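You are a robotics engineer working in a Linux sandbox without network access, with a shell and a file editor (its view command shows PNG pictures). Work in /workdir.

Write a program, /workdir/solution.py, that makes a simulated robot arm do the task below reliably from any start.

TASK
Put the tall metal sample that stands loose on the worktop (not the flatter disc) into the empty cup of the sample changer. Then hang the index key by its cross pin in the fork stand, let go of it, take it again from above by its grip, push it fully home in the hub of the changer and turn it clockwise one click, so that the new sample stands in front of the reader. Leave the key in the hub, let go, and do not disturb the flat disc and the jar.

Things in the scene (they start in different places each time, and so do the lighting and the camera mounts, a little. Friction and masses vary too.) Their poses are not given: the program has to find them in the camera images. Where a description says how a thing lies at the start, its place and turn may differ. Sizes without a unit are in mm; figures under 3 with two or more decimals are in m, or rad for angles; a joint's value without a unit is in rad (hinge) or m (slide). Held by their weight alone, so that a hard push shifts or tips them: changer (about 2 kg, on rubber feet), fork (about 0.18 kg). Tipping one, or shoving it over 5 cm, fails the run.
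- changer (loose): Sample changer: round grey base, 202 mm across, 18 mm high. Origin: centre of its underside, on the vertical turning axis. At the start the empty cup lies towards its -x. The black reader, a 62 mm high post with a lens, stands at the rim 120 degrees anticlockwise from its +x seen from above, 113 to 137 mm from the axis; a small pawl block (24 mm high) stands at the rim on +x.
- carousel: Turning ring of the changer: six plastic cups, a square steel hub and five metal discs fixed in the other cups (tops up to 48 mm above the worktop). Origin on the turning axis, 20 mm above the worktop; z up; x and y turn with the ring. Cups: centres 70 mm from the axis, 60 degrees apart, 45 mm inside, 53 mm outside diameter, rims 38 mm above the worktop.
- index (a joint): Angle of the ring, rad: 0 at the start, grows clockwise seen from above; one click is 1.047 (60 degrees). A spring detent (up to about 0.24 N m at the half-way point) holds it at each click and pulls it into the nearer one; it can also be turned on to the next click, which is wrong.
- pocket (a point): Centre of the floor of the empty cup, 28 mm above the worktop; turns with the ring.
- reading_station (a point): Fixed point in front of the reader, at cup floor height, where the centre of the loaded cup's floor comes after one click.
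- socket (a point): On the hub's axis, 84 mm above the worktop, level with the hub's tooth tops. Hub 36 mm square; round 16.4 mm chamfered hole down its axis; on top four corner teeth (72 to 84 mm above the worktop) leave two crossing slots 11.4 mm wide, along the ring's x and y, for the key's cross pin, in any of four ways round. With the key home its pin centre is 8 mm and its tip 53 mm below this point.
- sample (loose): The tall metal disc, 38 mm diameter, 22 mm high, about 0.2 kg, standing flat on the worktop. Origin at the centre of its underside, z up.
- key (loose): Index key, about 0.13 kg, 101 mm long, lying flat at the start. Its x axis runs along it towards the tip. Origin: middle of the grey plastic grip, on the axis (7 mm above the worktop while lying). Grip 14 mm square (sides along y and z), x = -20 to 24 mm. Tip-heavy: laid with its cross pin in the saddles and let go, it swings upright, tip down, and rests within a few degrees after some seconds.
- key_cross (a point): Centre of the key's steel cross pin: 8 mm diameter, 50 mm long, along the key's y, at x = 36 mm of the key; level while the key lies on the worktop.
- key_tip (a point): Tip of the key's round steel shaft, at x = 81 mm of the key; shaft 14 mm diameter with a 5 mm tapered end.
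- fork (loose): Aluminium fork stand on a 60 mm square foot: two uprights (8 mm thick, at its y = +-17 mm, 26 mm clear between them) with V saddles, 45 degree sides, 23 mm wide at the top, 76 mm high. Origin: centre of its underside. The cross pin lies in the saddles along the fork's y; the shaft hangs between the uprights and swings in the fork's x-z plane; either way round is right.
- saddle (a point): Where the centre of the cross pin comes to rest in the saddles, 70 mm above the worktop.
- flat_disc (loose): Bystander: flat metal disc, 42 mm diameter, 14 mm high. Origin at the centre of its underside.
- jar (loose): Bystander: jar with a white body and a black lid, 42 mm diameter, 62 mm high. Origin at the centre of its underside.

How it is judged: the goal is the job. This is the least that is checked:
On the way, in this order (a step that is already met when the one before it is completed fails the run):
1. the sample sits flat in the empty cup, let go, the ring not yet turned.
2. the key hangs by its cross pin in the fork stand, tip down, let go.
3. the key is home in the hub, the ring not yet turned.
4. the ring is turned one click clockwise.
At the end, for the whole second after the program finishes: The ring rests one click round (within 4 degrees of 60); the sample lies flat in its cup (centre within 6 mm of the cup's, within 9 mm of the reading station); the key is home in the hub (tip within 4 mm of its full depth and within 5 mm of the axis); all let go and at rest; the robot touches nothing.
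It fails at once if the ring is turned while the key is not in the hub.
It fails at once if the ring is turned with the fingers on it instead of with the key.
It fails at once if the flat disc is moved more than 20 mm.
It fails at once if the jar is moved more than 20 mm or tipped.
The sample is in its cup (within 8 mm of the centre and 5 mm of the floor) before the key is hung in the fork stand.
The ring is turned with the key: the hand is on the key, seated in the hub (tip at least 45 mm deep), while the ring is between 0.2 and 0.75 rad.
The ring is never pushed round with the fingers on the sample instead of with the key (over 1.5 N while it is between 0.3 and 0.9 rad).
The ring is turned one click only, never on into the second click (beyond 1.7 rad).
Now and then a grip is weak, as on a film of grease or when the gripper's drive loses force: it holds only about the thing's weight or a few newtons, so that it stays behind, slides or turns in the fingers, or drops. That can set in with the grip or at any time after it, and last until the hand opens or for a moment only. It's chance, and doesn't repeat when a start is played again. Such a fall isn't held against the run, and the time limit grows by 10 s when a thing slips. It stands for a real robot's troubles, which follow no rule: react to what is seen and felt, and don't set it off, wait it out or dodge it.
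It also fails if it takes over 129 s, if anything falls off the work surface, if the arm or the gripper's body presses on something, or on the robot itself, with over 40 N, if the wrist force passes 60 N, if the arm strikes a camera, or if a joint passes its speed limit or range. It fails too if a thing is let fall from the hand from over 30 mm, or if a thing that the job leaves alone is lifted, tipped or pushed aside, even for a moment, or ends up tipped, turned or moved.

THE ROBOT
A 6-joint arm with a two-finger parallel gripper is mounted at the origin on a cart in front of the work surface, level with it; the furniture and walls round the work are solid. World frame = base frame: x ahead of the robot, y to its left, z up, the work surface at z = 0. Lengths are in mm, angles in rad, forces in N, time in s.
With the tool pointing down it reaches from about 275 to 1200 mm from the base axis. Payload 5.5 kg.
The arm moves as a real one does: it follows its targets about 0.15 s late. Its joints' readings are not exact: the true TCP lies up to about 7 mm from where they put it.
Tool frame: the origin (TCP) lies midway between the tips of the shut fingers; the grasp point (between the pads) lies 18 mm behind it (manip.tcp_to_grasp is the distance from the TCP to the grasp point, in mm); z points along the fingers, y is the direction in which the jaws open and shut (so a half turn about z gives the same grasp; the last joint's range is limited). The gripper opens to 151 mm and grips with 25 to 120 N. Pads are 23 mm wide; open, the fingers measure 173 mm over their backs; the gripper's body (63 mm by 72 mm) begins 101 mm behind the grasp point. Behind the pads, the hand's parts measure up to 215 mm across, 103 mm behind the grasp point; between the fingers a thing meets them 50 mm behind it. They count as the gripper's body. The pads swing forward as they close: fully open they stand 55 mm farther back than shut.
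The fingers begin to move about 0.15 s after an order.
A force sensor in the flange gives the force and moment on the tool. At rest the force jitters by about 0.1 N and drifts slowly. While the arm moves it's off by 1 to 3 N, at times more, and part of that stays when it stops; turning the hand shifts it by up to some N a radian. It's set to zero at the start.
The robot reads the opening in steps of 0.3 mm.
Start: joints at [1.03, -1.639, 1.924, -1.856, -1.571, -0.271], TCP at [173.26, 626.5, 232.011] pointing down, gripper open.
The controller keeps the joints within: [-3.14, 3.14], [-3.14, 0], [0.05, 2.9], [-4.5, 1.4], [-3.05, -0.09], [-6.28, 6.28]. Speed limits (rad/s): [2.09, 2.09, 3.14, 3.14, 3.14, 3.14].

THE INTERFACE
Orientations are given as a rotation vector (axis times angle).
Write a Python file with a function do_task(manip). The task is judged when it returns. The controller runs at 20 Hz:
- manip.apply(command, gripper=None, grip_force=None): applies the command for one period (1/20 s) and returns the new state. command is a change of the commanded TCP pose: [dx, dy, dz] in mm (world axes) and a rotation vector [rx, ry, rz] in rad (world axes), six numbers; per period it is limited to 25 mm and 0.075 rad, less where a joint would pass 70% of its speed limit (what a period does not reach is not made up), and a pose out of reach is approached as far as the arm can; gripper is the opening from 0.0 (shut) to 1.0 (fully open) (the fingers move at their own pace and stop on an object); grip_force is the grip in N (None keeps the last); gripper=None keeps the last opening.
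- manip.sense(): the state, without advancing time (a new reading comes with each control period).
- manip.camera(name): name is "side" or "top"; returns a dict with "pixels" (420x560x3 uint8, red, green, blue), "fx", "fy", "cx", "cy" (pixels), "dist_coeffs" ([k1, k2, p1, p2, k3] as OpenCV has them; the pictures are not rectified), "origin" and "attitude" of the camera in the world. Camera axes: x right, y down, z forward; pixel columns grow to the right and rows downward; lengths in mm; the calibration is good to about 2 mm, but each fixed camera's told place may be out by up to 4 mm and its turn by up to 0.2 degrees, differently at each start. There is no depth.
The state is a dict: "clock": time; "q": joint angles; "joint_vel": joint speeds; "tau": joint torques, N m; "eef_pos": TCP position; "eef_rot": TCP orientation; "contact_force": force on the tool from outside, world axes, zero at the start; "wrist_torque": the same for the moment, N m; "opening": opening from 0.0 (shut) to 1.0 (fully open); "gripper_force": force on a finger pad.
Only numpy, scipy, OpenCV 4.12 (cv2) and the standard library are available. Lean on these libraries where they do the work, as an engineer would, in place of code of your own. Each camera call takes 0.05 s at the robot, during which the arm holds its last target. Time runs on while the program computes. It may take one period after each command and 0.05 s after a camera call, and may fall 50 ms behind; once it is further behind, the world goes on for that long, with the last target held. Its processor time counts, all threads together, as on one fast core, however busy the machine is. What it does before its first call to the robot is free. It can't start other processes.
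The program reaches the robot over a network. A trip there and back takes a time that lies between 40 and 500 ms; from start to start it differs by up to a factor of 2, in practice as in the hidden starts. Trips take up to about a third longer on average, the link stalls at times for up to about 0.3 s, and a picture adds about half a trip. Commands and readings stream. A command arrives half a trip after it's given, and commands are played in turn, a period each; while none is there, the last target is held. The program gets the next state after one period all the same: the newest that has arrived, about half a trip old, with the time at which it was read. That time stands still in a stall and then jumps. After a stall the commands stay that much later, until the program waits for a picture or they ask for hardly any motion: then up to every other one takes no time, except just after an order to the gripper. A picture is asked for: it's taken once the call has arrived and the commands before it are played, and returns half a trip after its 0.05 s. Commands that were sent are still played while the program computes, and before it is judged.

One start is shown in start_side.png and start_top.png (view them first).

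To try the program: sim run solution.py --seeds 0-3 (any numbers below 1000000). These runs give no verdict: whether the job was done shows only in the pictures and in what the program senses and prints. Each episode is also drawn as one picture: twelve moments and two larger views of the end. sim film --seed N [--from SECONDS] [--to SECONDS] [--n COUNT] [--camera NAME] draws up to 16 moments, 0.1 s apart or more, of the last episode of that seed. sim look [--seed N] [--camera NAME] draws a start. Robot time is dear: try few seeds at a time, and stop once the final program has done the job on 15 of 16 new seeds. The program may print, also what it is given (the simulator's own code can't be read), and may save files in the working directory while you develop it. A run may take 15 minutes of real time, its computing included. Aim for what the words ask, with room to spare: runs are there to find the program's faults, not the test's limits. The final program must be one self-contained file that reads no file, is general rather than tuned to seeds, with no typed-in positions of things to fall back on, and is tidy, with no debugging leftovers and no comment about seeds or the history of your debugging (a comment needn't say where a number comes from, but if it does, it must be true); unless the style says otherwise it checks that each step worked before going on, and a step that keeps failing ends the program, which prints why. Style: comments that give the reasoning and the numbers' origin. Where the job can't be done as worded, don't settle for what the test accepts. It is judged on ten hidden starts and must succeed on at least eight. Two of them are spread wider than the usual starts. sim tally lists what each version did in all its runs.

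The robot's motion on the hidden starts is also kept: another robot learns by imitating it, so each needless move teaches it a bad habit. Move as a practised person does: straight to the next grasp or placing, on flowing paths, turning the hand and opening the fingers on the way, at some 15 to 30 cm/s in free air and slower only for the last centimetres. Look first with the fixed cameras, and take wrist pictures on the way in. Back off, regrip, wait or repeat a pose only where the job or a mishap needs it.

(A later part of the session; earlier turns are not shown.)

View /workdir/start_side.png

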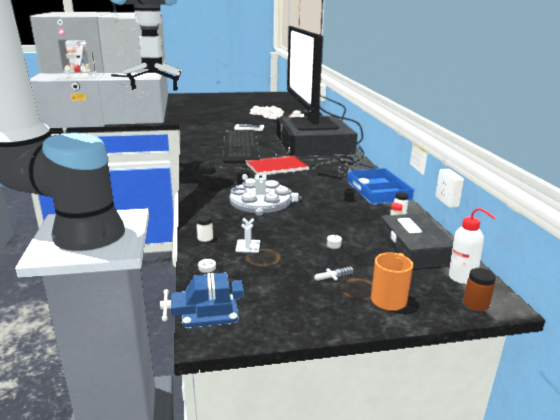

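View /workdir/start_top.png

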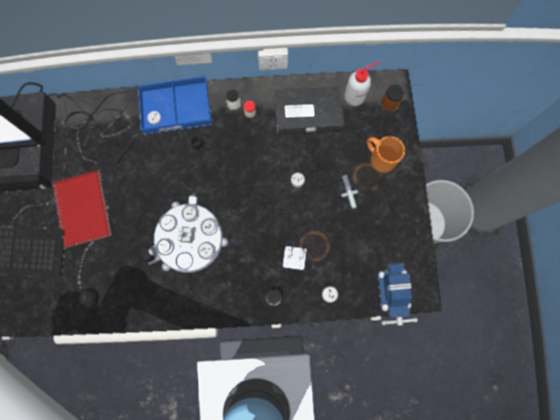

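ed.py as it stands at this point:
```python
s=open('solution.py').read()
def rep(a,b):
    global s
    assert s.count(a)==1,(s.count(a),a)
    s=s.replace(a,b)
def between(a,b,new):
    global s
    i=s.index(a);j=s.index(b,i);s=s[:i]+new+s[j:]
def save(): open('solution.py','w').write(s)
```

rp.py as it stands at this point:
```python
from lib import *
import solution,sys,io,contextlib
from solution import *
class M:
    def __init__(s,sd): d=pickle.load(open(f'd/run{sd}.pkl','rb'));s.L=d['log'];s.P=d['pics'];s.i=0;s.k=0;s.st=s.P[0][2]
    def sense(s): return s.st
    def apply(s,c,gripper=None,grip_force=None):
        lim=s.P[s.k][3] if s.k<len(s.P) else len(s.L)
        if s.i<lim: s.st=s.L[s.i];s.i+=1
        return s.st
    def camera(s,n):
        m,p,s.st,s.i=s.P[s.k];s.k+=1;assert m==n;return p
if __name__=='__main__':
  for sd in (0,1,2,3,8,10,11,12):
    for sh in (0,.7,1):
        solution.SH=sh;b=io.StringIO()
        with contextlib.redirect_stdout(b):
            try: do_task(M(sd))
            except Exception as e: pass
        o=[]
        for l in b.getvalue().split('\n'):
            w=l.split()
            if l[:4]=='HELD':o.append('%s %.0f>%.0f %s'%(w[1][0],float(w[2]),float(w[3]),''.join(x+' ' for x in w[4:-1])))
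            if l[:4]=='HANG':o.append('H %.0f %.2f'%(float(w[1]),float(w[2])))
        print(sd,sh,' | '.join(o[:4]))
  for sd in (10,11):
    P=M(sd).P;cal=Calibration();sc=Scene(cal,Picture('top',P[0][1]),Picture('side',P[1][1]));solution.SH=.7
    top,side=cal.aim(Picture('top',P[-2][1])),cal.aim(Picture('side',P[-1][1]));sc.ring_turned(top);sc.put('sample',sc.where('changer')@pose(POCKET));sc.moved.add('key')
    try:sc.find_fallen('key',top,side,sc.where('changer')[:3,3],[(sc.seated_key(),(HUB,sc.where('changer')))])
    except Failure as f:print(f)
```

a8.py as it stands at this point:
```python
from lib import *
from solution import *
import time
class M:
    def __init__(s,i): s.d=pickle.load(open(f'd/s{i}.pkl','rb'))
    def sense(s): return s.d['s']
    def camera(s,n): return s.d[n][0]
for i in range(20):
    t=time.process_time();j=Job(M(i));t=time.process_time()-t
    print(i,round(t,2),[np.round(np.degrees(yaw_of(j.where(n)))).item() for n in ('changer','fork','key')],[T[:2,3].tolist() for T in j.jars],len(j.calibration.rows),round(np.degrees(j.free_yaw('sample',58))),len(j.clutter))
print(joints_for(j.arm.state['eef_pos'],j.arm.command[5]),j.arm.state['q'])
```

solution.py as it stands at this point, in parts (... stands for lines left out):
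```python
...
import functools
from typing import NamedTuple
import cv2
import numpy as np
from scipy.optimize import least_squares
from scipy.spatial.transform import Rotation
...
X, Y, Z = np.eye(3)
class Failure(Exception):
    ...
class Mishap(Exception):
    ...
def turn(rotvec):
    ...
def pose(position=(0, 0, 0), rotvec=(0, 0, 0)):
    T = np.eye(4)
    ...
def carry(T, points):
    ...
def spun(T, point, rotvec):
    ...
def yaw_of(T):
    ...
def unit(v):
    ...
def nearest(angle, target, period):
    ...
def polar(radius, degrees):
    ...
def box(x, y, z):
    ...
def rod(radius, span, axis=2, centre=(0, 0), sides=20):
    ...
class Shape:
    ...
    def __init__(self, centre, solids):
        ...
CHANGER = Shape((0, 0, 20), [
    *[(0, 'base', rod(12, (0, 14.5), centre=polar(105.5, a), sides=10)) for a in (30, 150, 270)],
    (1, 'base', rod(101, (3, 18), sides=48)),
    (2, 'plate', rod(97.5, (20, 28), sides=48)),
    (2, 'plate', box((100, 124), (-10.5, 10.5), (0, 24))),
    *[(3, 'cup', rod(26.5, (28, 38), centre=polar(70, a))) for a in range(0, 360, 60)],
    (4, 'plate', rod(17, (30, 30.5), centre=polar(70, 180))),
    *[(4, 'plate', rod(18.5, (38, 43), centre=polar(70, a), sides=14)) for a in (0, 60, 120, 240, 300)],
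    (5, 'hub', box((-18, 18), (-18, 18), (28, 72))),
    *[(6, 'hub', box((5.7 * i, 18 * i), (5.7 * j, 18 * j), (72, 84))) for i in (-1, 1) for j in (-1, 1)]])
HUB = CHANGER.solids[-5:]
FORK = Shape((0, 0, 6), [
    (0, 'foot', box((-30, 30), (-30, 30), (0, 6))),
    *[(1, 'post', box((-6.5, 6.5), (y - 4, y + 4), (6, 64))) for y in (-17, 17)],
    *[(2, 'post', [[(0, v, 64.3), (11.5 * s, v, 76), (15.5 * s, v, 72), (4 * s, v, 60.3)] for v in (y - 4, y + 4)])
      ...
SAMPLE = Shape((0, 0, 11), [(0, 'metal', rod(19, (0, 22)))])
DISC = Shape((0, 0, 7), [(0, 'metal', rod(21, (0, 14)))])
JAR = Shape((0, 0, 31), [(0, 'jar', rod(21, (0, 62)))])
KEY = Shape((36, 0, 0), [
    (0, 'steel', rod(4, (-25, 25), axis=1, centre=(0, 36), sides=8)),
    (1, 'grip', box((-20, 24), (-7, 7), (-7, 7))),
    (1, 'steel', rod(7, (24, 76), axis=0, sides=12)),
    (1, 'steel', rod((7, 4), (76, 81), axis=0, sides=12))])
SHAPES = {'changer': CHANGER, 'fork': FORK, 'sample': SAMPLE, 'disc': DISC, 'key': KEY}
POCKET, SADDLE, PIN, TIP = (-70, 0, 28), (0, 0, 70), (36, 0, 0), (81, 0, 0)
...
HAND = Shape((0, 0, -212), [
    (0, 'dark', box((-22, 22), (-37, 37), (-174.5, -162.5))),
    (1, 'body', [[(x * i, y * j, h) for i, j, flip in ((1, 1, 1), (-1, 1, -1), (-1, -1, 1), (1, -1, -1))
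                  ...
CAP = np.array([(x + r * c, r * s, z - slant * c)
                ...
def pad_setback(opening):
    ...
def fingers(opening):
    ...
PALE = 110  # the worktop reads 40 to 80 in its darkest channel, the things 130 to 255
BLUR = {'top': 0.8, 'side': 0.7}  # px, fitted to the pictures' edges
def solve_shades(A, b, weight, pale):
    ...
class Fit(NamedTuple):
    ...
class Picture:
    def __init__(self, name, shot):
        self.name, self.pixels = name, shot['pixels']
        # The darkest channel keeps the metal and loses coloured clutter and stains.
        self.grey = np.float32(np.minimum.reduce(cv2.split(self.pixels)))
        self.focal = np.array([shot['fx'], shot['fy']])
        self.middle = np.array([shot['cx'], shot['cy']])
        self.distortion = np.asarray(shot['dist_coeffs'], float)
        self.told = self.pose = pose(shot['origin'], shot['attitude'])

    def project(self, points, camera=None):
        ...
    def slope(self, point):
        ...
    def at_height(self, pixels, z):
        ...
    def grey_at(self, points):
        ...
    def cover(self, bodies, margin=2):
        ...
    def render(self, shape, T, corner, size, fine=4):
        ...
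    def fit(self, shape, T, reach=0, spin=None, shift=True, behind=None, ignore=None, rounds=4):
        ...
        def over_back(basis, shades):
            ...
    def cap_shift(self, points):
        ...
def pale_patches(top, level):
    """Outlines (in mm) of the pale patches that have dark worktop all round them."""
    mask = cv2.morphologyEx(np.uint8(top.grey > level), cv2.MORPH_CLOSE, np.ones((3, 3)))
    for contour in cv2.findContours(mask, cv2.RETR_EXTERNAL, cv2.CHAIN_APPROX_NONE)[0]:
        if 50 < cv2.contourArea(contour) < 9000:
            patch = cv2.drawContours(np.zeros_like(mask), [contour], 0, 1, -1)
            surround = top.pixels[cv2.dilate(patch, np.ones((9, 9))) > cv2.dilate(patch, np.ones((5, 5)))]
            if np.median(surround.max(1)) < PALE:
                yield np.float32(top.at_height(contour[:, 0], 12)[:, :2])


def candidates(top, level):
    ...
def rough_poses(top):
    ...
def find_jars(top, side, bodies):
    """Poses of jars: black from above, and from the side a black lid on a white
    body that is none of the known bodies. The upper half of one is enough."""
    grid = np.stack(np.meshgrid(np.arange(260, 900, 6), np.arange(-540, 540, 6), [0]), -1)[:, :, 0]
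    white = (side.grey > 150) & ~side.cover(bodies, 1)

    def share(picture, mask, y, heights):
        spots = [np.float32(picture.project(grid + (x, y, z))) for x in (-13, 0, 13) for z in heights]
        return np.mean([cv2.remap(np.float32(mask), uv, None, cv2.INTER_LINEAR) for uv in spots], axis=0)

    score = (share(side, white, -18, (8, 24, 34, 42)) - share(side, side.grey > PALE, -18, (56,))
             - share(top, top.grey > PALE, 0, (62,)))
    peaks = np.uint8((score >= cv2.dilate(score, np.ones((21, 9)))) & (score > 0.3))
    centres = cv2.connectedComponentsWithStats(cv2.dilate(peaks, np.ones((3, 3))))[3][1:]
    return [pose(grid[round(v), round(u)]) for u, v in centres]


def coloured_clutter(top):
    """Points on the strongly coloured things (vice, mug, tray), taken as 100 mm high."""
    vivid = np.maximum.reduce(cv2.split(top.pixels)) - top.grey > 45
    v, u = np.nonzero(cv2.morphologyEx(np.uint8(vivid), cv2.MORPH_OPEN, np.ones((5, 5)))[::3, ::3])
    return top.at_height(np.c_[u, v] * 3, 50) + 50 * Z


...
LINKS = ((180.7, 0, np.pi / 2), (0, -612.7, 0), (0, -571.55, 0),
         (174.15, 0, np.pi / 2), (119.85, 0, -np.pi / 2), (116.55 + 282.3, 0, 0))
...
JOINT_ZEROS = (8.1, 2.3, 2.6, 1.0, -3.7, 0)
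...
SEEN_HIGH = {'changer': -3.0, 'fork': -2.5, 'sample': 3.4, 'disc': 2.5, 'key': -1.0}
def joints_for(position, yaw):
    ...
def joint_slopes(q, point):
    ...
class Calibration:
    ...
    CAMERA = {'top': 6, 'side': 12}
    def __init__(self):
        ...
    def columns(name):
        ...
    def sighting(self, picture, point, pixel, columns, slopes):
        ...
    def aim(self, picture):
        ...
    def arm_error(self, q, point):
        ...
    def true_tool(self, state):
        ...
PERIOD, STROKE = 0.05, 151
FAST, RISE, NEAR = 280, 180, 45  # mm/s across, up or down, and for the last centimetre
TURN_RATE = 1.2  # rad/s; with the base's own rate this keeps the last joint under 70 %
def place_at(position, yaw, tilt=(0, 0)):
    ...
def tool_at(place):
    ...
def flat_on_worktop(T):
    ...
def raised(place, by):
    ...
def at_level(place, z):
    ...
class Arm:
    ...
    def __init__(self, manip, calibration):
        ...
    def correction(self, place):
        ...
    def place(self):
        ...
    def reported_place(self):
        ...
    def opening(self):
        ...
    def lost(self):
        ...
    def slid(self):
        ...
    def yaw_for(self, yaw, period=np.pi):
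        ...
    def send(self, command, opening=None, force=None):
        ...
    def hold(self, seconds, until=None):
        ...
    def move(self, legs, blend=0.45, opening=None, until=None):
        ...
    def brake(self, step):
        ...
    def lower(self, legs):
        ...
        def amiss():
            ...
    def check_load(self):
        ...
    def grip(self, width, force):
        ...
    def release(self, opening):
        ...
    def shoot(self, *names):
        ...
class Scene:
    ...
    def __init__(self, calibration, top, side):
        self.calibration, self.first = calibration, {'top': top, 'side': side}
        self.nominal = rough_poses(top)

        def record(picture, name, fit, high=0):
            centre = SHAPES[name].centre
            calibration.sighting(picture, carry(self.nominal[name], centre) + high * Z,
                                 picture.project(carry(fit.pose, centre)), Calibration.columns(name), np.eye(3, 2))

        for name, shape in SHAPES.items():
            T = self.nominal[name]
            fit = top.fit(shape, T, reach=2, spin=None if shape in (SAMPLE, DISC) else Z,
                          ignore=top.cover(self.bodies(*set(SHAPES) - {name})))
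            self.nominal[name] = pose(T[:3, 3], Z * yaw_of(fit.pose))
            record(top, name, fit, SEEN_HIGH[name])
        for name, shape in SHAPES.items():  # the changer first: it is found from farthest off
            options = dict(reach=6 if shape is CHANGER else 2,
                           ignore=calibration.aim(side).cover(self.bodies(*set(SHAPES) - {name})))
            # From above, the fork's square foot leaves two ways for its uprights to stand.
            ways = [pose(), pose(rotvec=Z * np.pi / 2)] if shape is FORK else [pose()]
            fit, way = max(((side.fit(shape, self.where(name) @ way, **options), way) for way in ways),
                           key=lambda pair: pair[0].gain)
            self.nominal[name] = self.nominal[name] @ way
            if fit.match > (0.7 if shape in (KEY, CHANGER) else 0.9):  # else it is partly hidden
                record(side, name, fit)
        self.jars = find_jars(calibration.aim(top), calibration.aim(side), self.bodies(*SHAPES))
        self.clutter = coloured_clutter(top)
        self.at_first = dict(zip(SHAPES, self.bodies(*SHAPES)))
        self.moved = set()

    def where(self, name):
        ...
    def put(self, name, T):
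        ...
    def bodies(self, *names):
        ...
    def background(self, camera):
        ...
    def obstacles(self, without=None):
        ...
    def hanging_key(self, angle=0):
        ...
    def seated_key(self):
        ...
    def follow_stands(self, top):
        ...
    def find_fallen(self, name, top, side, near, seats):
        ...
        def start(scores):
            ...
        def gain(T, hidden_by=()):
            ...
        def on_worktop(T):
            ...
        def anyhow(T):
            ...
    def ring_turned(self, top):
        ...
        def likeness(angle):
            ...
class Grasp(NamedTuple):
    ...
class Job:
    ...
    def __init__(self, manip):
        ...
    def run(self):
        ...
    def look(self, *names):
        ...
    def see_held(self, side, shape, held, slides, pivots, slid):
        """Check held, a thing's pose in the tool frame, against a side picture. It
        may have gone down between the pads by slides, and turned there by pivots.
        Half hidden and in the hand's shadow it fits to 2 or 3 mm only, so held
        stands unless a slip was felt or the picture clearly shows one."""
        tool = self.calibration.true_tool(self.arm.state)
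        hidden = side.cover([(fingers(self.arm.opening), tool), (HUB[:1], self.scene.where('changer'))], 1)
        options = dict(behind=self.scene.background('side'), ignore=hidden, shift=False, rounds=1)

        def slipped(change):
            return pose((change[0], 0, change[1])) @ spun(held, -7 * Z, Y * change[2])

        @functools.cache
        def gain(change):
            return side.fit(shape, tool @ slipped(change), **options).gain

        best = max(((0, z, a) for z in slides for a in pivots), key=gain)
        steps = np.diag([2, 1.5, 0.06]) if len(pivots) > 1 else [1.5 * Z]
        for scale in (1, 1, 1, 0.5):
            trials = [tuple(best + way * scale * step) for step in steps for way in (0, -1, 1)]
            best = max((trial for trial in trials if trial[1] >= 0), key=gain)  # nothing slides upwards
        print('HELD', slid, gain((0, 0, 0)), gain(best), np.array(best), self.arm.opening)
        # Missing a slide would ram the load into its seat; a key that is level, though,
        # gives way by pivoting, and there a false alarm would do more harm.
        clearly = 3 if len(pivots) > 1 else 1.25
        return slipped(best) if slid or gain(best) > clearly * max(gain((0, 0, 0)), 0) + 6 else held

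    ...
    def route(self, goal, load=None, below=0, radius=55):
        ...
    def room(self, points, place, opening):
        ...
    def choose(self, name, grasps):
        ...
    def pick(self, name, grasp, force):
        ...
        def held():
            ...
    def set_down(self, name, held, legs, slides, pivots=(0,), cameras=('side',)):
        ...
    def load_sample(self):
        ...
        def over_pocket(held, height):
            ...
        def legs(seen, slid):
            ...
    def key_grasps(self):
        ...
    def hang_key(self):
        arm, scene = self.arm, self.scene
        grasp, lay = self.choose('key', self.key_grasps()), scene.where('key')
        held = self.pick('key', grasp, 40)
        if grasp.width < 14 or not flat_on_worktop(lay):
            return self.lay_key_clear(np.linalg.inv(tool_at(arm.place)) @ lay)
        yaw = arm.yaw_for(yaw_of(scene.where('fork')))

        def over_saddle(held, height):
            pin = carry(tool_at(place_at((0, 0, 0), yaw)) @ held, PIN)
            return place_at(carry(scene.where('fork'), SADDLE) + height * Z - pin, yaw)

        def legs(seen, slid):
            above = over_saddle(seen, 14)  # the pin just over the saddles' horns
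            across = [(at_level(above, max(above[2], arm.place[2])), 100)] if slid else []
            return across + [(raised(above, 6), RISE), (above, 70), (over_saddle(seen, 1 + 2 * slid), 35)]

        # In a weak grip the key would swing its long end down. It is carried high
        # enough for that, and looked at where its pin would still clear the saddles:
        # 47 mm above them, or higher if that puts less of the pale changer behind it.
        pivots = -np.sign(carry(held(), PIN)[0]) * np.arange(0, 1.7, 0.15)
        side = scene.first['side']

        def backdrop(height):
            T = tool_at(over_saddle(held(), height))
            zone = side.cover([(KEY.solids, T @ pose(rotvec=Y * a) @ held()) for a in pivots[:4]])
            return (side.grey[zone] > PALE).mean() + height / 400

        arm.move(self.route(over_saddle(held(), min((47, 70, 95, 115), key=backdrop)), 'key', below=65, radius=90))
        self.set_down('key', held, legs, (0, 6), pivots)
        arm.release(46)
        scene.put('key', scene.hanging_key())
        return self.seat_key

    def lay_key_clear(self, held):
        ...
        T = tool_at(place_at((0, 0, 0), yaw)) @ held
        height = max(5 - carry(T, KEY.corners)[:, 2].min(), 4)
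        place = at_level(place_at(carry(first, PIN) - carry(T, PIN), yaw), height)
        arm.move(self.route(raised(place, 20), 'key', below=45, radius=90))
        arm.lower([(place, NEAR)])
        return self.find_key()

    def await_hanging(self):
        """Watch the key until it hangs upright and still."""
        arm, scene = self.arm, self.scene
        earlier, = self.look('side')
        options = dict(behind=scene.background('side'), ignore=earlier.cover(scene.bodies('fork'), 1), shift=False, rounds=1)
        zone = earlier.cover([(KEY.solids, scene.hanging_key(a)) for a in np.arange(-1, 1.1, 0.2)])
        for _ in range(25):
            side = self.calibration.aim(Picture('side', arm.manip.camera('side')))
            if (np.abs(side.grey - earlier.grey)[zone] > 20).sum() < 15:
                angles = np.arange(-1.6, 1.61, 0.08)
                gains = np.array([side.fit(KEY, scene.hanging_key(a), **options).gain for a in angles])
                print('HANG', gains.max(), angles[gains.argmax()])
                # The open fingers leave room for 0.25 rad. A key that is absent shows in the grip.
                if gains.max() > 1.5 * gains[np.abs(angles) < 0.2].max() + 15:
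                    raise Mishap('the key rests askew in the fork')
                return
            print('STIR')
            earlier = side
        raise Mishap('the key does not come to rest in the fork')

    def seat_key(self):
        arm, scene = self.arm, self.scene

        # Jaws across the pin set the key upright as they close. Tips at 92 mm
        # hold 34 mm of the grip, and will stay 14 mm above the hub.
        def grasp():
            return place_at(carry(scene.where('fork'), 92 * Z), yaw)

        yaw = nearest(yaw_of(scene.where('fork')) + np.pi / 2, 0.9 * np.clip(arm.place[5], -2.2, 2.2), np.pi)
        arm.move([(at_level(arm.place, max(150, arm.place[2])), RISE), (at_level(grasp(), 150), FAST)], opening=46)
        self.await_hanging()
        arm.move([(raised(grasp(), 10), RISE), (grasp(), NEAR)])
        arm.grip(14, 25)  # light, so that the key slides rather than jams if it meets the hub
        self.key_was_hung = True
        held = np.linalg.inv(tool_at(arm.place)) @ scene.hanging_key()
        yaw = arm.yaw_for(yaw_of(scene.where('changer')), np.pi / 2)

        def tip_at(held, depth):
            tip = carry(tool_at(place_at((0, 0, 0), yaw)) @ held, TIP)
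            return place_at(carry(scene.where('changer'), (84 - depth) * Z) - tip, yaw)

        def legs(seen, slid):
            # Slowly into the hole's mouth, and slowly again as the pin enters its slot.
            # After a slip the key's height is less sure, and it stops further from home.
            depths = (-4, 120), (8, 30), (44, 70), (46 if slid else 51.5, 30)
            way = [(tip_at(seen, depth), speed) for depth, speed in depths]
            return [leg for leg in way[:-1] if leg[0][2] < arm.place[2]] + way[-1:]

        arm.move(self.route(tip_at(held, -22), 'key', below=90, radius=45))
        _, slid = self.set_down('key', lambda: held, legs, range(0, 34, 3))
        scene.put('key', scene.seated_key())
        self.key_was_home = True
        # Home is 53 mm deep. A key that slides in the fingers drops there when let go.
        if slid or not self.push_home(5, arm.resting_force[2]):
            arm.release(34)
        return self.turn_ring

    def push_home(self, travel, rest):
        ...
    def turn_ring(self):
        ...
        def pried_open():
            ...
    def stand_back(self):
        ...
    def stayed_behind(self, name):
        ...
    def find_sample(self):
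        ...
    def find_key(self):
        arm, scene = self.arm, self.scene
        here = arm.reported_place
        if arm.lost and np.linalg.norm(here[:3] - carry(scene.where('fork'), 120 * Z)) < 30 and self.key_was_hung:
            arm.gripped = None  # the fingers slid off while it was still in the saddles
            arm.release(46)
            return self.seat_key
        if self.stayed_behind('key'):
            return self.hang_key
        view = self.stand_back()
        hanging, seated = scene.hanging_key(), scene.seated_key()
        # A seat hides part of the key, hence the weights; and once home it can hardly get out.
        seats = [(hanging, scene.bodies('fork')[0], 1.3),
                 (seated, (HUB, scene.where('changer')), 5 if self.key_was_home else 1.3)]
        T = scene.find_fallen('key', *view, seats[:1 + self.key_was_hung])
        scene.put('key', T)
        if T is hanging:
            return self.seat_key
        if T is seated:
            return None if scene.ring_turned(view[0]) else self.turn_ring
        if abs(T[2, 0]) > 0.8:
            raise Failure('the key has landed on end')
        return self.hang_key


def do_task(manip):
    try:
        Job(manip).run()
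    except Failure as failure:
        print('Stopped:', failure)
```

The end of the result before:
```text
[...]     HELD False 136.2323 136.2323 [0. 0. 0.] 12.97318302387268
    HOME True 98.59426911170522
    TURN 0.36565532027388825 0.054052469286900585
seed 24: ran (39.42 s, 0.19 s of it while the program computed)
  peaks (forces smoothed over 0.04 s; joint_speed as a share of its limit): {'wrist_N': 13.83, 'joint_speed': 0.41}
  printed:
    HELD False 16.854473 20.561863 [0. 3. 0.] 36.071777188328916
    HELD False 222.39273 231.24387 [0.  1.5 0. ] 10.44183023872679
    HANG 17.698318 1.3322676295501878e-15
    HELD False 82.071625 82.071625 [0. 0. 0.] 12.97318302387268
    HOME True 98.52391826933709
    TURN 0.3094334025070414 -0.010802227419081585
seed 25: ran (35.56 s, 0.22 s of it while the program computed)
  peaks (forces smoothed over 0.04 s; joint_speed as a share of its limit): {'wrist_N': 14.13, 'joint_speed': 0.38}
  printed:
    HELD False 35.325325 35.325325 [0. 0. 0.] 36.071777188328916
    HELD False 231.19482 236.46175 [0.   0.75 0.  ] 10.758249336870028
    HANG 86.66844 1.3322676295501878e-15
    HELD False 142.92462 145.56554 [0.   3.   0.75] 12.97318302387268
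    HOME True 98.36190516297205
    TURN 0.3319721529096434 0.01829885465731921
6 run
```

```bash
cd /workdir; python3 - <<'E'
from ed import *
import ed,re
rep("else [1.5 * Z]","else [np.array([0, 1.5, 0])]")
between("    def await_hanging","    def seat_key",'''    def await_hanging(self):
        """Watch the key until it is still, and see that it is not caught askew."""
        arm, scene = self.arm, self.scene
        earlier, = self.look('side')
        zone = earlier.cover([(KEY.solids, scene.hanging_key(a)) for a in np.arange(-1, 1.1, 0.2)])
        for _ in range(25):
            side = self.calibration.aim(Picture('side', arm.manip.camera('side')))
            if (np.abs(side.grey - earlier.grey)[zone] > 20).sum() < 15:
                break
            earlier = side
        else:
            raise Mishap('the key does not come to rest in the fork')
        # Askew, its steel shaft would stick out of the fork. Only pixels that have grown
        # brighter count, since the hand's shadow darkens others. The open fingers leave
        # room for 0.25 rad. A key that is not there at all shows when they close.
        options = dict(behind=np.minimum(scene.background('side'), side.grey), shift=False, rounds=1,
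                       ignore=side.cover(scene.bodies('fork', 'sample'), 1))
        angles = np.arange(-1.6, 1.61, 0.1)
        gains = np.array([side.fit(KEY, scene.hanging_key(a), **options).gain for a in angles])
        print('HANG', gains.max(), angles[gains.argmax()], gains[np.abs(angles) < 0.25].max())
        if gains.max() > max(gains[np.abs(angles) < 0.25].max(), 0) + 35:
            raise Mishap('the key rests askew in the fork')

''')
between("        here = arm.reported_place","            arm.release(46)","""        over_fork = arm.reported_place[:3] - carry(scene.where('fork'), SADDLE)
        if arm.lost and np.hypot(*over_fork[:2]) < 10 and over_fork[2] < 105:
            arm.gripped = None  # its shaft was still between the uprights, so it will hang there again
""")
rep("""share(side, side.grey > PALE, -18, (56,))
             - share(top, top.grey > PALE, 0, (62,)))""","""share(side, side.brightest > PALE, -18, (56,))
             - share(top, top.brightest > PALE, 0, (62,)))""")
rep("""    return [pose(grid[round(v), round(u)]) for u, v in centres]""","""    known = np.concatenate([carry(T, np.concatenate(hulls))[:, :2] for hulls, T in bodies])
    spots = [grid[round(v), round(u)] for u, v in centres]
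    return [pose(spot) for spot in spots if np.linalg.norm(known - spot[:2], axis=1).min() > 21]""")
rep("        self.focal = np","        self.brightest = np.maximum.reduce(cv2.split(self.pixels))\n        self.focal = np")
rep("def coloured_clutter(top):","def coloured_clutter(top, bodies):")
rep("vivid = np.maximum.reduce(cv2.split(top.pixels)) - top.grey > 45","vivid = (top.brightest - top.grey > 45) & ~top.cover(bodies)")
rep("coloured_clutter(top)\n","coloured_clutter(top, self.bodies(*SHAPES))\n")
rep("""surround = top.pixels[cv2""","""surround = top.brightest[cv2""");rep("np.median(surround.max(1))","np.median(surround)")
rep("        Job(manip).run()\n","        Job(manip).run()\n        print('Done: the sample is loaded and the ring is one click round.')\n")
save()
E
OMP_NUM_THREADS=1 python3 a8.py 2>&1 | tail -3; sed -i "s/,round(np.degrees(j.free_yaw('sample',58)))//; s/j=Job(M(i))/j=Job(M(i)).scene/; /^print(joints/d" a8.py;  OMP_NUM_THREADS=1 python3 a8.py
cat > rp2.py <<'E'
from rp import *
for sd in (0,1,2,3,8,10,11,12,20,21,22,23,24,25):
    b=io.StringIO()
    with contextlib.redirect_stdout(b):
        try: do_task(M(sd))
        except Exception as e: print('HELD',repr(e))
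    print(sd,[l for l in b.getvalue().split('\n') if l[:4]=='HANG'][:1],[l[5:50] for l in b.getvalue().split('\n') if l[:4]=='HELD'][:3:2])
E
OMP_NUM_THREADS=1 python3 rp2.py; sed -n '/^# -* motion/,$p' solution.py
```

```text
    print(i,round(t,2),[np.round(np.degrees(yaw_of(j.where(n)))).item() for n in ('changer','fork','key')],[T[:2,3].tolist() for T in j.jars],len(j.calibration.rows),round(np.degrees(j.free_yaw('sample',58))),len(j.clutter))
                                                   ^^^^^^^
AttributeError: 'Job' object has no attribute 'where'
0 0.34 [-34.0, 12.0, 107.0] [[332.0, -306.0], [830.0, 66.0]] 10 1365
1 0.29 [5.0, 161.0, -134.0] [[332.0, -306.0], [896.0, -108.0], [704.0, -66.0]] 10 1034
2 0.29 [-29.0, 156.0, -66.0] [[314.0, -312.0], [416.0, -150.0]] 10 1498
3 0.29 [31.0, 175.0, -121.0] [[314.0, -312.0], [386.0, -246.0], [890.0, -108.0]] 9 1119
4 0.31 [-30.0, 161.0, 132.0] [[314.0, -318.0], [422.0, -222.0], [890.0, -108.0]] 10 1014
5 0.3 [-15.0, 154.0, 99.0] [[326.0, -312.0], [890.0, -108.0], [686.0, -54.0]] 10 1016
6 0.29 [-9.0, 170.0, -79.0] [[896.0, -108.0], [638.0, -18.0]] 9 1072
7 0.31 [-19.0, 19.0, -129.0] [[464.0, -378.0], [314.0, -312.0]] 10 1081
8 0.33 [19.0, 172.0, 150.0] [[332.0, -240.0], [896.0, -120.0]] 9 1008
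9 0.31 [19.0, 24.0, 72.0] [[326.0, -276.0], [896.0, -114.0]] 10 1072
10 0.33 [-25.0, 19.0, -94.0] [[314.0, -306.0], [818.0, -162.0], [890.0, -108.0], [662.0, -24.0]] 10 2199
11 0.32 [-33.0, 158.0, 84.0] [[302.0, -324.0], [416.0, -246.0], [890.0, -108.0]] 9 1431
12 0.29 [-23.0, 157.0, -100.0] [[326.0, -306.0], [890.0, -108.0], [698.0, -6.0]] 10 1042
13 0.33 [-17.0, 150.0, 17.0] [[314.0, -306.0], [482.0, -288.0], [890.0, -108.0]] 10 1107
14 0.29 [25.0, 12.0, -99.0] [[326.0, -312.0], [416.0, -282.0], [890.0, -102.0]] 10 3320
15 0.28 [-32.0, 172.0, 51.0] [[326.0, -312.0], [890.0, -108.0], [638.0, -36.0]] 10 1042
16 0.3 [-11.0, 21.0, 172.0] [[458.0, -426.0], [326.0, -324.0], [896.0, -108.0]] 10 1053
17 0.31 [-9.0, 6.0, 139.0] [[326.0, -318.0], [890.0, -108.0], [680.0, -42.0]] 10 1061
18 0.29 [-29.0, 4.0, -77.0] [[314.0, -312.0], [896.0, -108.0], [650.0, -42.0]] 9 952
19 0.31 [-30.0, -178.0, 112.0] [[314.0, -318.0], [896.0, -108.0], [704.0, -48.0]] 9 1022
0 ['HANG 16.269396 -0.09999999999999876 16.269396'] ['False 46.193775 46.935566 [0.   0.75 0.  ] 36', 'False 197.76344 202.27795 [0.   0.75 0.  ] 12']
1 ['HANG 70.914566 1.3322676295501878e-15 70.914566'] ['False 9.132267 9.132267 [0. 0. 0.] 36.0717771', 'False 135.17555 135.17555 [0. 0. 0.] 12.97318']
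2 [] ['False 10.869998 11.45509 [0.   0.75 0.  ] 36.', 'AssertionError()']
3 ['HANG -1.8956594 -1.6 -12.178089'] ['False 16.952705 16.952705 [0. 0. 0.] 36.07177', 'False 133.91661 135.2846 [0.  1.5 0. ] 12.973']
8 ['HANG -2.5463278 1.6000000000000028 -13.037144'] ['True 34.518356 41.499733 [0. 3. 0.] 35.755358', 'False 120.27266 120.78137 [0.   0.75 0.  ] 12']
10 [] ['False 35.572746 35.572746 [0. 0. 0.] 36.07177', 'AssertionError()']
11 ['HANG 8.31002 1.3322676295501878e-15 8.31002'] ['False 67.74432 67.95965 [0.   0.75 0.  ] 36.0', 'False 186.1034 188.0811 [0.   0.75 0.  ] 12.9']
12 ['HANG -5.0160685 1.6000000000000028 -26.018425'] ['False 41.192955 41.694607 [0.   0.75 0.  ] 36', 'False 95.70638 95.70638 [0. 0. 0.] 12.9731830']
20 ['HANG 48.525524 -0.09999999999999876 48.525524'] ['False 35.87792 44.39544 [0.   2.25 0.  ] 36.0', 'True 167.05974 182.07637 [0.  4.5 0. ] 12.656']
21 ['HANG -13.820683 1.6000000000000028 -15.342688'] ['False 36.962914 37.347675 [0.   0.75 0.  ] 36', 'False 77.12916 77.12916 [0. 0. 0.] 12.9731830']
22 ['HANG 4.7789106 -0.09999999999999876 4.7789106'] ['False 11.905563 11.905563 [0. 0. 0.] 36.07177', 'False 121.50177 121.866394 [0.   0.75 0.  ] 1']
23 ['HANG -4.0130515 -0.09999999999999876 -4.0130515'] ['False 9.463669 9.578979 [0.   0.75 0.  ] 36.0', 'False 136.2323 136.67186 [0.   0.75 0.  ] 12.']
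24 ['HANG 16.511877 1.3322676295501878e-15 16.511877'] ['False 16.854473 20.561863 [0. 3. 0.] 36.07177', 'False 82.071625 82.97622 [0.  1.5 0. ] 12.973']
25 ['HANG -8.411073 -1.0999999999999996 -25.489647'] ['False 35.325325 35.79859 [0.   0.75 0.  ] 36.', 'False 142.92462 144.06631 [0.  1.5 0. ] 12.97']
# -------------------------------------------------------------------- motion

PERIOD, STROKE = 0.05, 151
FAST, RISE, NEAR = 280, 180, 45  # mm/s across, up or down, and for the last centimetre
TURN_RATE = 1.2  # rad/s; with the base's own rate this keeps the last joint under 70 %


def place_at(position, yaw, tilt=(0, 0)):
    """A place of the tool: position, tilt from straight down about world x and y,
    and the yaw of its x axis. The jaws close across that axis."""
    return np.r_[position, tilt[:2], yaw]


def tool_at(place):
    return pose(place[:3], [*place[3:5], 0]) @ pose(rotvec=Z * place[5]) @ pose(rotvec=X * np.pi)


def flat_on_worktop(T):
    return abs(T[2, 2]) > 0.9999 and T[2, 3] < 7.01


def raised(place, by):
    return place + place_at(by * Z, 0)


def at_level(place, z):
    return raised(place, z - place[2])


class Arm:
    """Streams smooth paths. Places are true ones; the command is what the arm
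    must read to be there."""

    def __init__(self, manip, calibration):
        self.manip, self.calibration = manip, calibration
        self.state = manip.sense()
        self.command = place_at(self.state['eef_pos'], self.state['q'][0] - self.state['q'][5])
        self.home = self.place
        self.gripped = None  # the opening at which a thing is held
        self.grip_height = self.grip_force = 0
        self.resting_force = np.zeros(3)  # the reading before the last lowering
        self.readings = []  # pad force and opening while it is carried

    def correction(self, place):
        return np.concatenate(self.calibration.arm_error(joints_for(place[:3], place[5]), place[:3]))

    @property
    def place(self):
        return self.command + self.correction(self.command)

    @property
    def reported_place(self):
        """Where the arm was when the newest state was read."""
        return self.place + place_at(self.state['eef_pos'] - self.command[:3], 0)

    @property
    def opening(self):
        return self.state['opening'] * STROKE

    @property
    def lost(self):
        """A slip moves the fingers by 3 mm at most; if they close further, the thing has gone."""
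        return self.gripped is not None and self.opening < max(self.gripped - 5, 1)

    @property
    def slid(self):
        """A load at rest in the fingers keeps the pad force within 0.3 N and the
        opening within a step; sliding or turning changes how the pads bear."""
        changed = len(self.readings) > 1 and (np.ptp(self.readings, axis=0) > (0.8, 0.5)).any()
        return bool(changed or self.state['gripper_force'] < 0.85 * self.grip_force)

    def yaw_for(self, yaw, period=np.pi):
        """The nearest equivalent yaw, kept well inside the last joint's range."""
        return nearest(yaw, np.clip(self.command[5], -2, 2), period)

    def send(self, command, opening=None, force=None):
        step = Rotation.from_matrix(tool_at(command)[:3, :3] @ tool_at(self.command)[:3, :3].T).as_rotvec()
        self.state = self.manip.apply(np.r_[(command - self.command)[:3], step],
                                      gripper=None if opening is None else opening / STROKE, grip_force=force)
        self.command = command
        if self.readings or (self.gripped and self.state['eef_pos'][2] > self.grip_height + 0.7):
            self.readings.append((self.state['gripper_force'], self.opening))

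    def hold(self, seconds, until=None):
        for _ in range(round(seconds / PERIOD)):
            self.send(self.command)
            if until and until():
                return True
        return False

    def move(self, legs, blend=0.45, opening=None, until=None):
        """Follow legs of (place, speed), setting the opening half way. Averaging the
        path over blend seconds rounds its corners and eases its ends. Brakes and
        returns True if until() comes true, or raises if the load is lost."""
        knots, times = [self.command], [0]
        for place, speed in legs:
            knots.append(place - self.correction(place))
            change = knots[-1] - knots[-2]
            turning = max(abs(change[5]), 3 * np.linalg.norm(change[3:5]))  # tilting swings the whole wrist
            times.append(times[-1] + max(np.linalg.norm(change[:3]) / speed, turning / TURN_RATE, 1e-3))
        window = np.hanning(round(blend / PERIOD) + 2)[1:-1]
        clock = np.arange(2 - len(window), np.ceil(times[-1] / PERIOD) + len(window)) * PERIOD
        path = np.transpose([np.convolve(np.interp(clock, times, axis), window / window.sum(), 'valid')
                             for axis in np.transpose(knots)])
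        for i, command in enumerate(path):
            step = command - self.command
            self.send(command, opening if i == len(path) // 2 else None)
            if self.lost or (until and until()):
                self.brake(step)
                self.check_load()
                return True
        return False

    def brake(self, step):
        """Run out sideways, but take back a descent at once: it may be onto the load."""
        if np.linalg.norm(step[:2]) > 4:
            for share in (0.75, 0.5, 0.25):
                self.send(self.command + share * step)
        excess = self.state['eef_pos'][2] - self.command[2]
        if excess > 3:
            for rise in np.full(int(excess // 15) + 1, excess / (excess // 15 + 1)):
                self.send(raised(self.command, rise))

    def lower(self, legs):
        """Take the load down where nothing should be in its way. Returns False if
        it slides or meets something; then the arm backs off to above that place."""
        start, self.resting_force = self.place, self.state['contact_force']
        pad_force, opening = self.state['gripper_force'], self.opening
        self.readings = []

        def amiss():
            # Moving puts the wrist force out by up to 3 N. The load brushing
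            # against its seat raises the pad force, so only a fall counts.
            return (np.linalg.norm(self.state['contact_force'] - self.resting_force) > 10
                    or self.state['gripper_force'] < pad_force - 1 or abs(self.opening - opening) > 0.5)

        if not self.move(legs, blend=0.3, until=amiss):
            return True
        self.move([(at_level(self.place, min(start[2], self.place[2] + 10)), RISE)], blend=0.2)
        return False

    def check_load(self):
        if self.lost:
            raise Mishap('the load slipped from the fingers')

    def grip(self, width, force):
        """Close on a thing of this width. A grip that stays soft is made anew."""
        least = max(width - 8, 1)  # the pads give by up to 5 mm
        for _ in range(3):
            self.send(self.command, 0, force)
            firm = self.hold(1.5, until=lambda: self.state['gripper_force'] > 0.7 * force or self.opening < least)
            if not least <= self.opening < width + 5:
                raise Mishap(f'the fingers closed to {self.opening:.0f} mm on a thing of {width} mm')
            if firm:
                self.gripped, self.grip_height, self.grip_force = min(self.opening, width), self.command[2], force
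                return
            self.release(width + 10)
        raise Mishap('the grip stays soft')

    def release(self, opening):
        """Open, and see the fingers go. The states that arrive meanwhile show
        whether the load was still there at the end of the last move."""
        before = self.opening
        self.send(self.command, opening)
        self.hold(1.5, until=lambda: self.lost or self.opening > min(before + 5, opening - 2))
        self.check_load()
        self.gripped, self.readings = None, []

    def shoot(self, *names):
        """Pictures, once the arm has caught up with its target."""
        self.hold(0.25)
        pictures = [self.calibration.aim(Picture(name, self.manip.camera(name))) for name in names]
        self.state = self.manip.sense()
        self.check_load()
        return pictures


# --------------------------------------------------------------------- scene

class Scene:
    """Where the things are, from the first two pictures and later corrections."""

    def __init__(self, calibration, top, side):
        self.calibration, self.first = calibration, {'top': top, 'side': side}
        self.nominal = rough_poses(top)

        def record(picture, name, fit, high=0):
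            centre = SHAPES[name].centre
            calibration.sighting(picture, carry(self.nominal[name], centre) + high * Z,
                                 picture.project(carry(fit.pose, centre)), Calibration.columns(name), np.eye(3, 2))

        for name, shape in SHAPES.items():
            T = self.nominal[name]
            fit = top.fit(shape, T, reach=2, spin=None if shape in (SAMPLE, DISC) else Z,
                          ignore=top.cover(self.bodies(*set(SHAPES) - {name})))
            self.nominal[name] = pose(T[:3, 3], Z * yaw_of(fit.pose))
            record(top, name, fit, SEEN_HIGH[name])
        for name, shape in SHAPES.items():  # the changer first: it is found from farthest off
            options = dict(reach=6 if shape is CHANGER else 2,
                           ignore=calibration.aim(side).cover(self.bodies(*set(SHAPES) - {name})))
            # From above, the fork's square foot leaves two ways for its uprights to stand.
            ways = [pose(), pose(rotvec=Z * np.pi / 2)] if shape is FORK else [pose()]
            fit, way = max(((side.fit(shape, self.where(name) @ way, **options), way) for way in ways),
                           key=lambda pair: pair[0].gain)
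            self.nominal[name] = self.nominal[name] @ way
            if fit.match > (0.7 if shape in (KEY, CHANGER) else 0.9):  # else it is partly hidden
                record(side, name, fit)
        self.jars = find_jars(calibration.aim(top), calibration.aim(side), self.bodies(*SHAPES))
        self.clutter = coloured_clutter(top, self.bodies(*SHAPES))
        self.at_first = dict(zip(SHAPES, self.bodies(*SHAPES)))
        self.moved = set()

    def where(self, name):
        return pose([*self.calibration.errors[Calibration.columns(name)], 0]) @ self.nominal[name]

    def put(self, name, T):
        self.nominal[name] = pose([*-self.calibration.errors[Calibration.columns(name)], 0]) @ T
        self.moved.add(name)

    def bodies(self, *names):
        return [(SHAPES[name].solids, self.where(name)) for name in names]

    def background(self, camera):
        """A camera's first picture, with worktop in place of the things that have been moved."""
        first = self.calibration.aim(self.first[camera])
        gone = first.cover([self.at_first[name] for name in self.moved], 3)
        gone &= ~first.cover([self.at_first[name] for name in set(SHAPES) - self.moved], 0)
        return np.where(gone, np.median(first.grey[first.cover([self.at_first['key']], 12)]), first.grey)

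    def obstacles(self, without=None):
        """Points on everything that stands on the worktop."""
        points = [carry(self.where(name), SHAPES[name].skin) for name in SHAPES if name != without]
< truncated lines 270-515 >
...ped). Returns those two."""
        slid = self.arm.slid
        for _ in range(4):
            side = self.look(*cameras)[-1]
            gripped_at = held()
            seen = self.see_held(side, SHAPES[name], gripped_at, slides, pivots, slid or self.arm.slid)
            slid = seen is not gripped_at
            if self.arm.lower(legs(seen, slid)):
                return seen, slid
            print(f'the {name} slid or met something on the way down; looking again')
            slid, cameras = True, ('top', 'side')
        raise Failure(f'the {name} will not go down into its place')

    # ---- the steps

    def load_sample(self):
        arm, scene = self.arm, self.scene
        T = scene.where('sample')
        yaw = arm.yaw_for(yaw_of(scene.where('changer')))  # jaws along the ring, clear of the hub
        # The cup is 10 mm deep: tips at mid-height (11.5 mm) stay above its rim.
        middle = carry(T, SAMPLE.centre) + (0.5 - pad_setback(38)) * Z
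        grasps = [Grasp(place_at(middle + higher * Z, yaw + a), opening, 38, 2 * abs(a) + 2 * higher + (56 - opening) / 2)
                  for a in np.linspace(-np.pi / 2, np.pi / 2, 25) for opening in (56, 46) for higher in (0, 4)]
        held = self.pick('sample', self.choose('sample', grasps), 25)

        def over_pocket(held, height):
            T = tool_at(place_at((0, 0, 0), yaw)) @ held
            foot = np.r_[carry(T, SAMPLE.centre)[:2], carry(T, SAMPLE.corners)[:, 2].min()]
            place = place_at(carry(scene.where('changer'), POCKET) + height * Z - foot, yaw)
            return at_level(place, max(place[2], 39.5 - pad_setback(38)))

        def legs(seen, slid):
            # Let go 2 mm above the floor, as 2 mm too deep would make 60 N. After a
            # slip allow for the picture's error, and for at least 6 of the 10 mm gripped.
            spare = max(3, 8 - (seen - held())[2, 3]) if slid else 2
            return [(over_pocket(seen, 16), 140), (over_pocket(seen, min(spare, 8)), 35)]

        # From 55 mm up the side camera sees it against the dark worktop, not the changer.
        arm.move(self.route(over_pocket(held(), 55), 'sample', below=10, radius=45))
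        self.set_down('sample', held, legs, range(0, 10, 3), cameras=('top', 'side'))
        # Still held, below the rim and with nothing in its way: it is in the cup.
        arm.release(52)
        scene.put('sample', scene.where('changer') @ pose(POCKET))
        return self.hang_key

    def key_grasps(self):
        """Normally across the middle of the grip. A fallen key may lie so close to
        something that only its ends, or the outer end of its pin, can be had."""
        T = self.scene.where('key')
        spots = [((x, 0, 0), 0, 14, abs(x - 2) / 6) for x in (2, 6, -4, -10, -16)]
        spots += [((x, 0, 0), 0, 14, 4) for x in (67, 73)] + [((36, y, 0), np.pi / 2, 8, 7) for y in (-22.5, 22.5)]
        grasps = []
        for spot, across, width, drawback in spots:
            for gap, depth in ((20, 4.5), (12, 4.5), (8, 4.5), (12, 2)):
                # Tips 4.5 mm below the axis hold most of it and stay 2.5 mm off the worktop.
                x, y, z = carry(T, spot)
                place = place_at((x, y, max(z - depth, 2.5)), self.arm.yaw_for(yaw_of(T) + across))
                grasps.append(Grasp(place, width + gap, width, drawback + (20 - gap) / 4 + (4.5 - depth)))
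        return grasps

    def hang_key(self):
        arm, scene = self.arm, self.scene
        grasp, lay = self.choose('key', self.key_grasps()), scene.where('key')
        held = self.pick('key', grasp, 40)
        if grasp.width < 14 or not flat_on_worktop(lay):
            return self.lay_key_clear(np.linalg.inv(tool_at(arm.place)) @ lay)
        yaw = arm.yaw_for(yaw_of(scene.where('fork')))

        def over_saddle(held, height):
            pin = carry(tool_at(place_at((0, 0, 0), yaw)) @ held, PIN)
            return place_at(carry(scene.where('fork'), SADDLE) + height * Z - pin, yaw)

        def legs(seen, slid):
            above = over_saddle(seen, 14)  # the pin just over the saddles' horns
            across = [(at_level(above, max(above[2], arm.place[2])), 100)] if slid else []
            return across + [(raised(above, 6), RISE), (above, 70), (over_saddle(seen, 1 + 2 * slid), 35)]

        # In a weak grip the key would swing its long end down. It is carried high
        # enough for that, and looked at where its pin would still clear the saddles:
        # 47 mm above them, or higher if that puts less of the pale changer behind it.
        pivots = -np.sign(carry(held(), PIN)[0]) * np.arange(0, 1.7, 0.15)
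        side = scene.first['side']

        def backdrop(height):
            T = tool_at(over_saddle(held(), height))
            zone = side.cover([(KEY.solids, T @ pose(rotvec=Y * a) @ held()) for a in pivots[:4]])
            return (side.grey[zone] > PALE).mean() + height / 400

        arm.move(self.route(over_saddle(held(), min((47, 70, 95, 115), key=backdrop)), 'key', below=65, radius=90))
        self.set_down('key', held, legs, (0, 6), pivots)
        arm.release(46)
        scene.put('key', scene.hanging_key())
        return self.seat_key

    def lay_key_clear(self, held):
        """This grip will not do for the fork: put the key back where it first lay, which is clear."""
        arm, first = self.arm, self.scene.at_first['key'][1]
        yaw = arm.yaw_for(yaw_of(first) - yaw_of(tool_at(np.zeros(6)) @ held), 2 * np.pi)
        T = tool_at(place_at((0, 0, 0), yaw)) @ held
        height = max(5 - carry(T, KEY.corners)[:, 2].min(), 4)
        place = at_level(place_at(carry(first, PIN) - carry(T, PIN), yaw), height)
        arm.move(self.route(raised(place, 20), 'key', below=45, radius=90))
        arm.lower([(place, NEAR)])
        return self.find_key()

    def await_hanging(self):
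        """Watch the key until it is still, and see that it is not caught askew."""
        arm, scene = self.arm, self.scene
        earlier, = self.look('side')
        zone = earlier.cover([(KEY.solids, scene.hanging_key(a)) for a in np.arange(-1, 1.1, 0.2)])
        for _ in range(25):
            side = self.calibration.aim(Picture('side', arm.manip.camera('side')))
            if (np.abs(side.grey - earlier.grey)[zone] > 20).sum() < 15:
                break
            earlier = side
        else:
            raise Mishap('the key does not come to rest in the fork')
        # Askew, its steel shaft would stick out of the fork. Only pixels that have grown
        # brighter count, since the hand's shadow darkens others. The open fingers leave
        # room for 0.25 rad. A key that is not there at all shows when they close.
        options = dict(behind=np.minimum(scene.background('side'), side.grey), shift=False, rounds=1,
                       ignore=side.cover(scene.bodies('fork', 'sample'), 1))
        angles = np.arange(-1.6, 1.61, 0.1)
        gains = np.array([side.fit(KEY, scene.hanging_key(a), **options).gain for a in angles])
        print('HANG', gains.max(), angles[gains.argmax()], gains[np.abs(angles) < 0.25].max())
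        if gains.max() > max(gains[np.abs(angles) < 0.25].max(), 0) + 35:
            raise Mishap('the key rests askew in the fork')

    def seat_key(self):
        arm, scene = self.arm, self.scene

        # Jaws across the pin set the key upright as they close. Tips at 92 mm
        # hold 34 mm of the grip, and will stay 14 mm above the hub.
        def grasp():
            return place_at(carry(scene.where('fork'), 92 * Z), yaw)

        yaw = nearest(yaw_of(scene.where('fork')) + np.pi / 2, 0.9 * np.clip(arm.place[5], -2.2, 2.2), np.pi)
        arm.move([(at_level(arm.place, max(150, arm.place[2])), RISE), (at_level(grasp(), 150), FAST)], opening=46)
        self.await_hanging()
        arm.move([(raised(grasp(), 10), RISE), (grasp(), NEAR)])
        arm.grip(14, 25)  # light, so that the key slides rather than jams if it meets the hub
        self.key_was_hung = True
        held = np.linalg.inv(tool_at(arm.place)) @ scene.hanging_key()
        yaw = arm.yaw_for(yaw_of(scene.where('changer')), np.pi / 2)

        def tip_at(held, depth):
            tip = carry(tool_at(place_at((0, 0, 0), yaw)) @ held, TIP)
            return place_at(carry(scene.where('changer'), (84 - depth) * Z) - tip, yaw)

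        def legs(seen, slid):
            # Slowly into the hole's mouth, and slowly again as the pin enters its slot.
            # After a slip the key's height is less sure, and it stops further from home.
            depths = (-4, 120), (8, 30), (44, 70), (46 if slid else 51.5, 30)
            way = [(tip_at(seen, depth), speed) for depth, speed in depths]
            return [leg for leg in way[:-1] if leg[0][2] < arm.place[2]] + way[-1:]

        arm.move(self.route(tip_at(held, -22), 'key', below=90, radius=45))
        _, slid = self.set_down('key', lambda: held, legs, range(0, 34, 3))
        scene.put('key', scene.seated_key())
        self.key_was_home = True
        # Home is 53 mm deep. A key that slides in the fingers drops there when let go.
        if slid or not self.push_home(5, arm.resting_force[2]):
            arm.release(34)
        return self.turn_ring

    def push_home(self, travel, rest):
        """Creep down until the key bottoms, and ease off. The held key yields about
        14 N/mm, so at 2.5 mm/s the late report lets the push grow to some 20 N."""
        arm = self.arm
        felt = arm.move([(raised(arm.place, -travel), 2.5)], blend=0.1,
                        until=lambda: arm.state['contact_force'][2] - rest > 3.5)
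        print('HOME', felt, arm.reported_place[2])
        arm.move([(raised(arm.reported_place, 0.5), NEAR)], blend=0.1)
        return felt

    def turn_ring(self):
        arm, changer = self.arm, self.scene.where('changer')
        if arm.gripped is None:
            grasp = place_at(carry(changer, 101 * Z), arm.yaw_for(yaw_of(changer), np.pi / 2))
            over_it = np.linalg.norm((grasp - arm.place)[:2]) < 3
            arm.move(([] if over_it else self.route(raised(grasp, 45))) + [(grasp, 80)], opening=34)
            rest = arm.state['contact_force'][2]
            arm.grip(14, 25)
            if not self.push_home(14, rest):  # far enough for a pin that sat on the teeth
                raise Mishap('the key was not felt to bottom')
        arm.send(arm.command, 0, 60)
        arm.hold(0.1)
        rest, torques = arm.state['wrist_torque'][2], []

        def pried_open():
            torques.append(arm.state['wrist_torque'][2] - rest)
            return arm.opening > 16 or arm.state['gripper_force'] < 12

        # The pin has 5 degrees of play each way in its slot. After 64 degrees the ring
        # is past 58, and the detent can draw it to 60 with the pin loose.
        if (arm.move([(arm.place - place_at((0, 0, 0), np.radians(64)), NEAR)], blend=0.7, until=pried_open)
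                or arm.hold(0.45, until=pried_open)):
            raise Mishap('the key turned in the fingers')
        print('TURN', max(torques), torques[-1])
        if max(torques) < 0.06:  # a quarter of the detent's peak
            raise Mishap('the detent was not felt')
        arm.release(40)
        arm.move([(at_level(arm.place, 175), RISE)])
        arm.hold(0.3)
        return None

    # ---- mending

    def stand_back(self):
        """Let go and return to the start, so that the cameras see what they saw at first."""
        arm = self.arm
        was = arm.place
        arm.gripped = None
        arm.release(max(arm.opening + 16, 34))
        arm.move(self.route(at_level(arm.home, max(arm.home[2], was[2])), below=60), opening=STROKE)
        top, side = arm.shoot('top', 'side')
        self.scene.follow_stands(top)
        return top, side, was

    def stayed_behind(self, name):
        """If the fingers slid off a thing as they rose, see from the side whether it
        still lies there, which saves the way back to the start."""
        arm, scene, shape = self.arm, self.scene, SHAPES[name]
        T = scene.where(name)
        if not (arm.lost and flat_on_worktop(T) and arm.reported_place[2] < 45):
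            return False
        arm.gripped = None
        arm.release(56 if shape is SAMPLE else 34)
        arm.move([(at_level(arm.place, max(arm.place[2], 80)), RISE)])
        side, = self.look('side')
        hidden = side.cover([(fingers(arm.opening), tool_at(arm.place))])
        fit = side.fit(shape, T, reach=3, spin=Z if shape is KEY else None, behind=scene.background('side'), ignore=hidden)
        before = carry(T, shape.centre)
        centre = side.at_height(side.project(carry(fit.pose, shape.centre)), before[2])[0]
        print('STAYED', fit.gain, fit.misfit, centre - before)
        if fit.gain < max(60, 3 * fit.misfit) or np.linalg.norm(centre - before) > 10:
            return False
        scene.put(name, pose(centre, Z * yaw_of(fit.pose)) @ pose(-shape.centre))
        return True

    def find_sample(self):
        if self.stayed_behind('sample'):
            return self.load_sample
        scene, view = self.scene, self.stand_back()
        in_cup = scene.where('changer') @ pose(POCKET)
        T = scene.find_fallen('sample', *view, [(in_cup, ([np.concatenate(rod(26.5, (0, 1)))], in_cup), 1.3)])
        scene.put('sample', T)
        off = carry(T, SAMPLE.centre) - carry(in_cup, SAMPLE.centre)
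        if np.hypot(*off[:2]) < 4 and abs(off[2]) < 3.5:
            return self.hang_key
        if abs(T[2, 2]) < 0.7:
            raise Failure('the sample has landed on its side')
        return self.load_sample

    def find_key(self):
        arm, scene = self.arm, self.scene
        over_fork = arm.reported_place[:3] - carry(scene.where('fork'), SADDLE)
        if arm.lost and np.hypot(*over_fork[:2]) < 10 and over_fork[2] < 105:
            arm.gripped = None  # its shaft was still between the uprights, so it will hang there again
            arm.release(46)
            return self.seat_key
        if self.stayed_behind('key'):
            return self.hang_key
        view = self.stand_back()
        hanging, seated = scene.hanging_key(), scene.seated_key()
        # A seat hides part of the key, hence the weights; and once home it can hardly get out.
        seats = [(hanging, scene.bodies('fork')[0], 1.3),
                 (seated, (HUB, scene.where('changer')), 5 if self.key_was_home else 1.3)]
        T = scene.find_fallen('key', *view, seats[:1 + self.key_was_hung])
        scene.put('key', T)
        if T is hanging:
            return self.seat_key
        if T is seated:
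            return None if scene.ring_turned(view[0]) else self.turn_ring
        if abs(T[2, 0]) > 0.8:
            raise Failure('the key has landed on end')
        return self.hang_key


def do_task(manip):
    try:
        Job(manip).run()
        print('Done: the sample is loaded and the ring is one click round.')
    except Failure as failure:
        print('Stopped:', failure)
```

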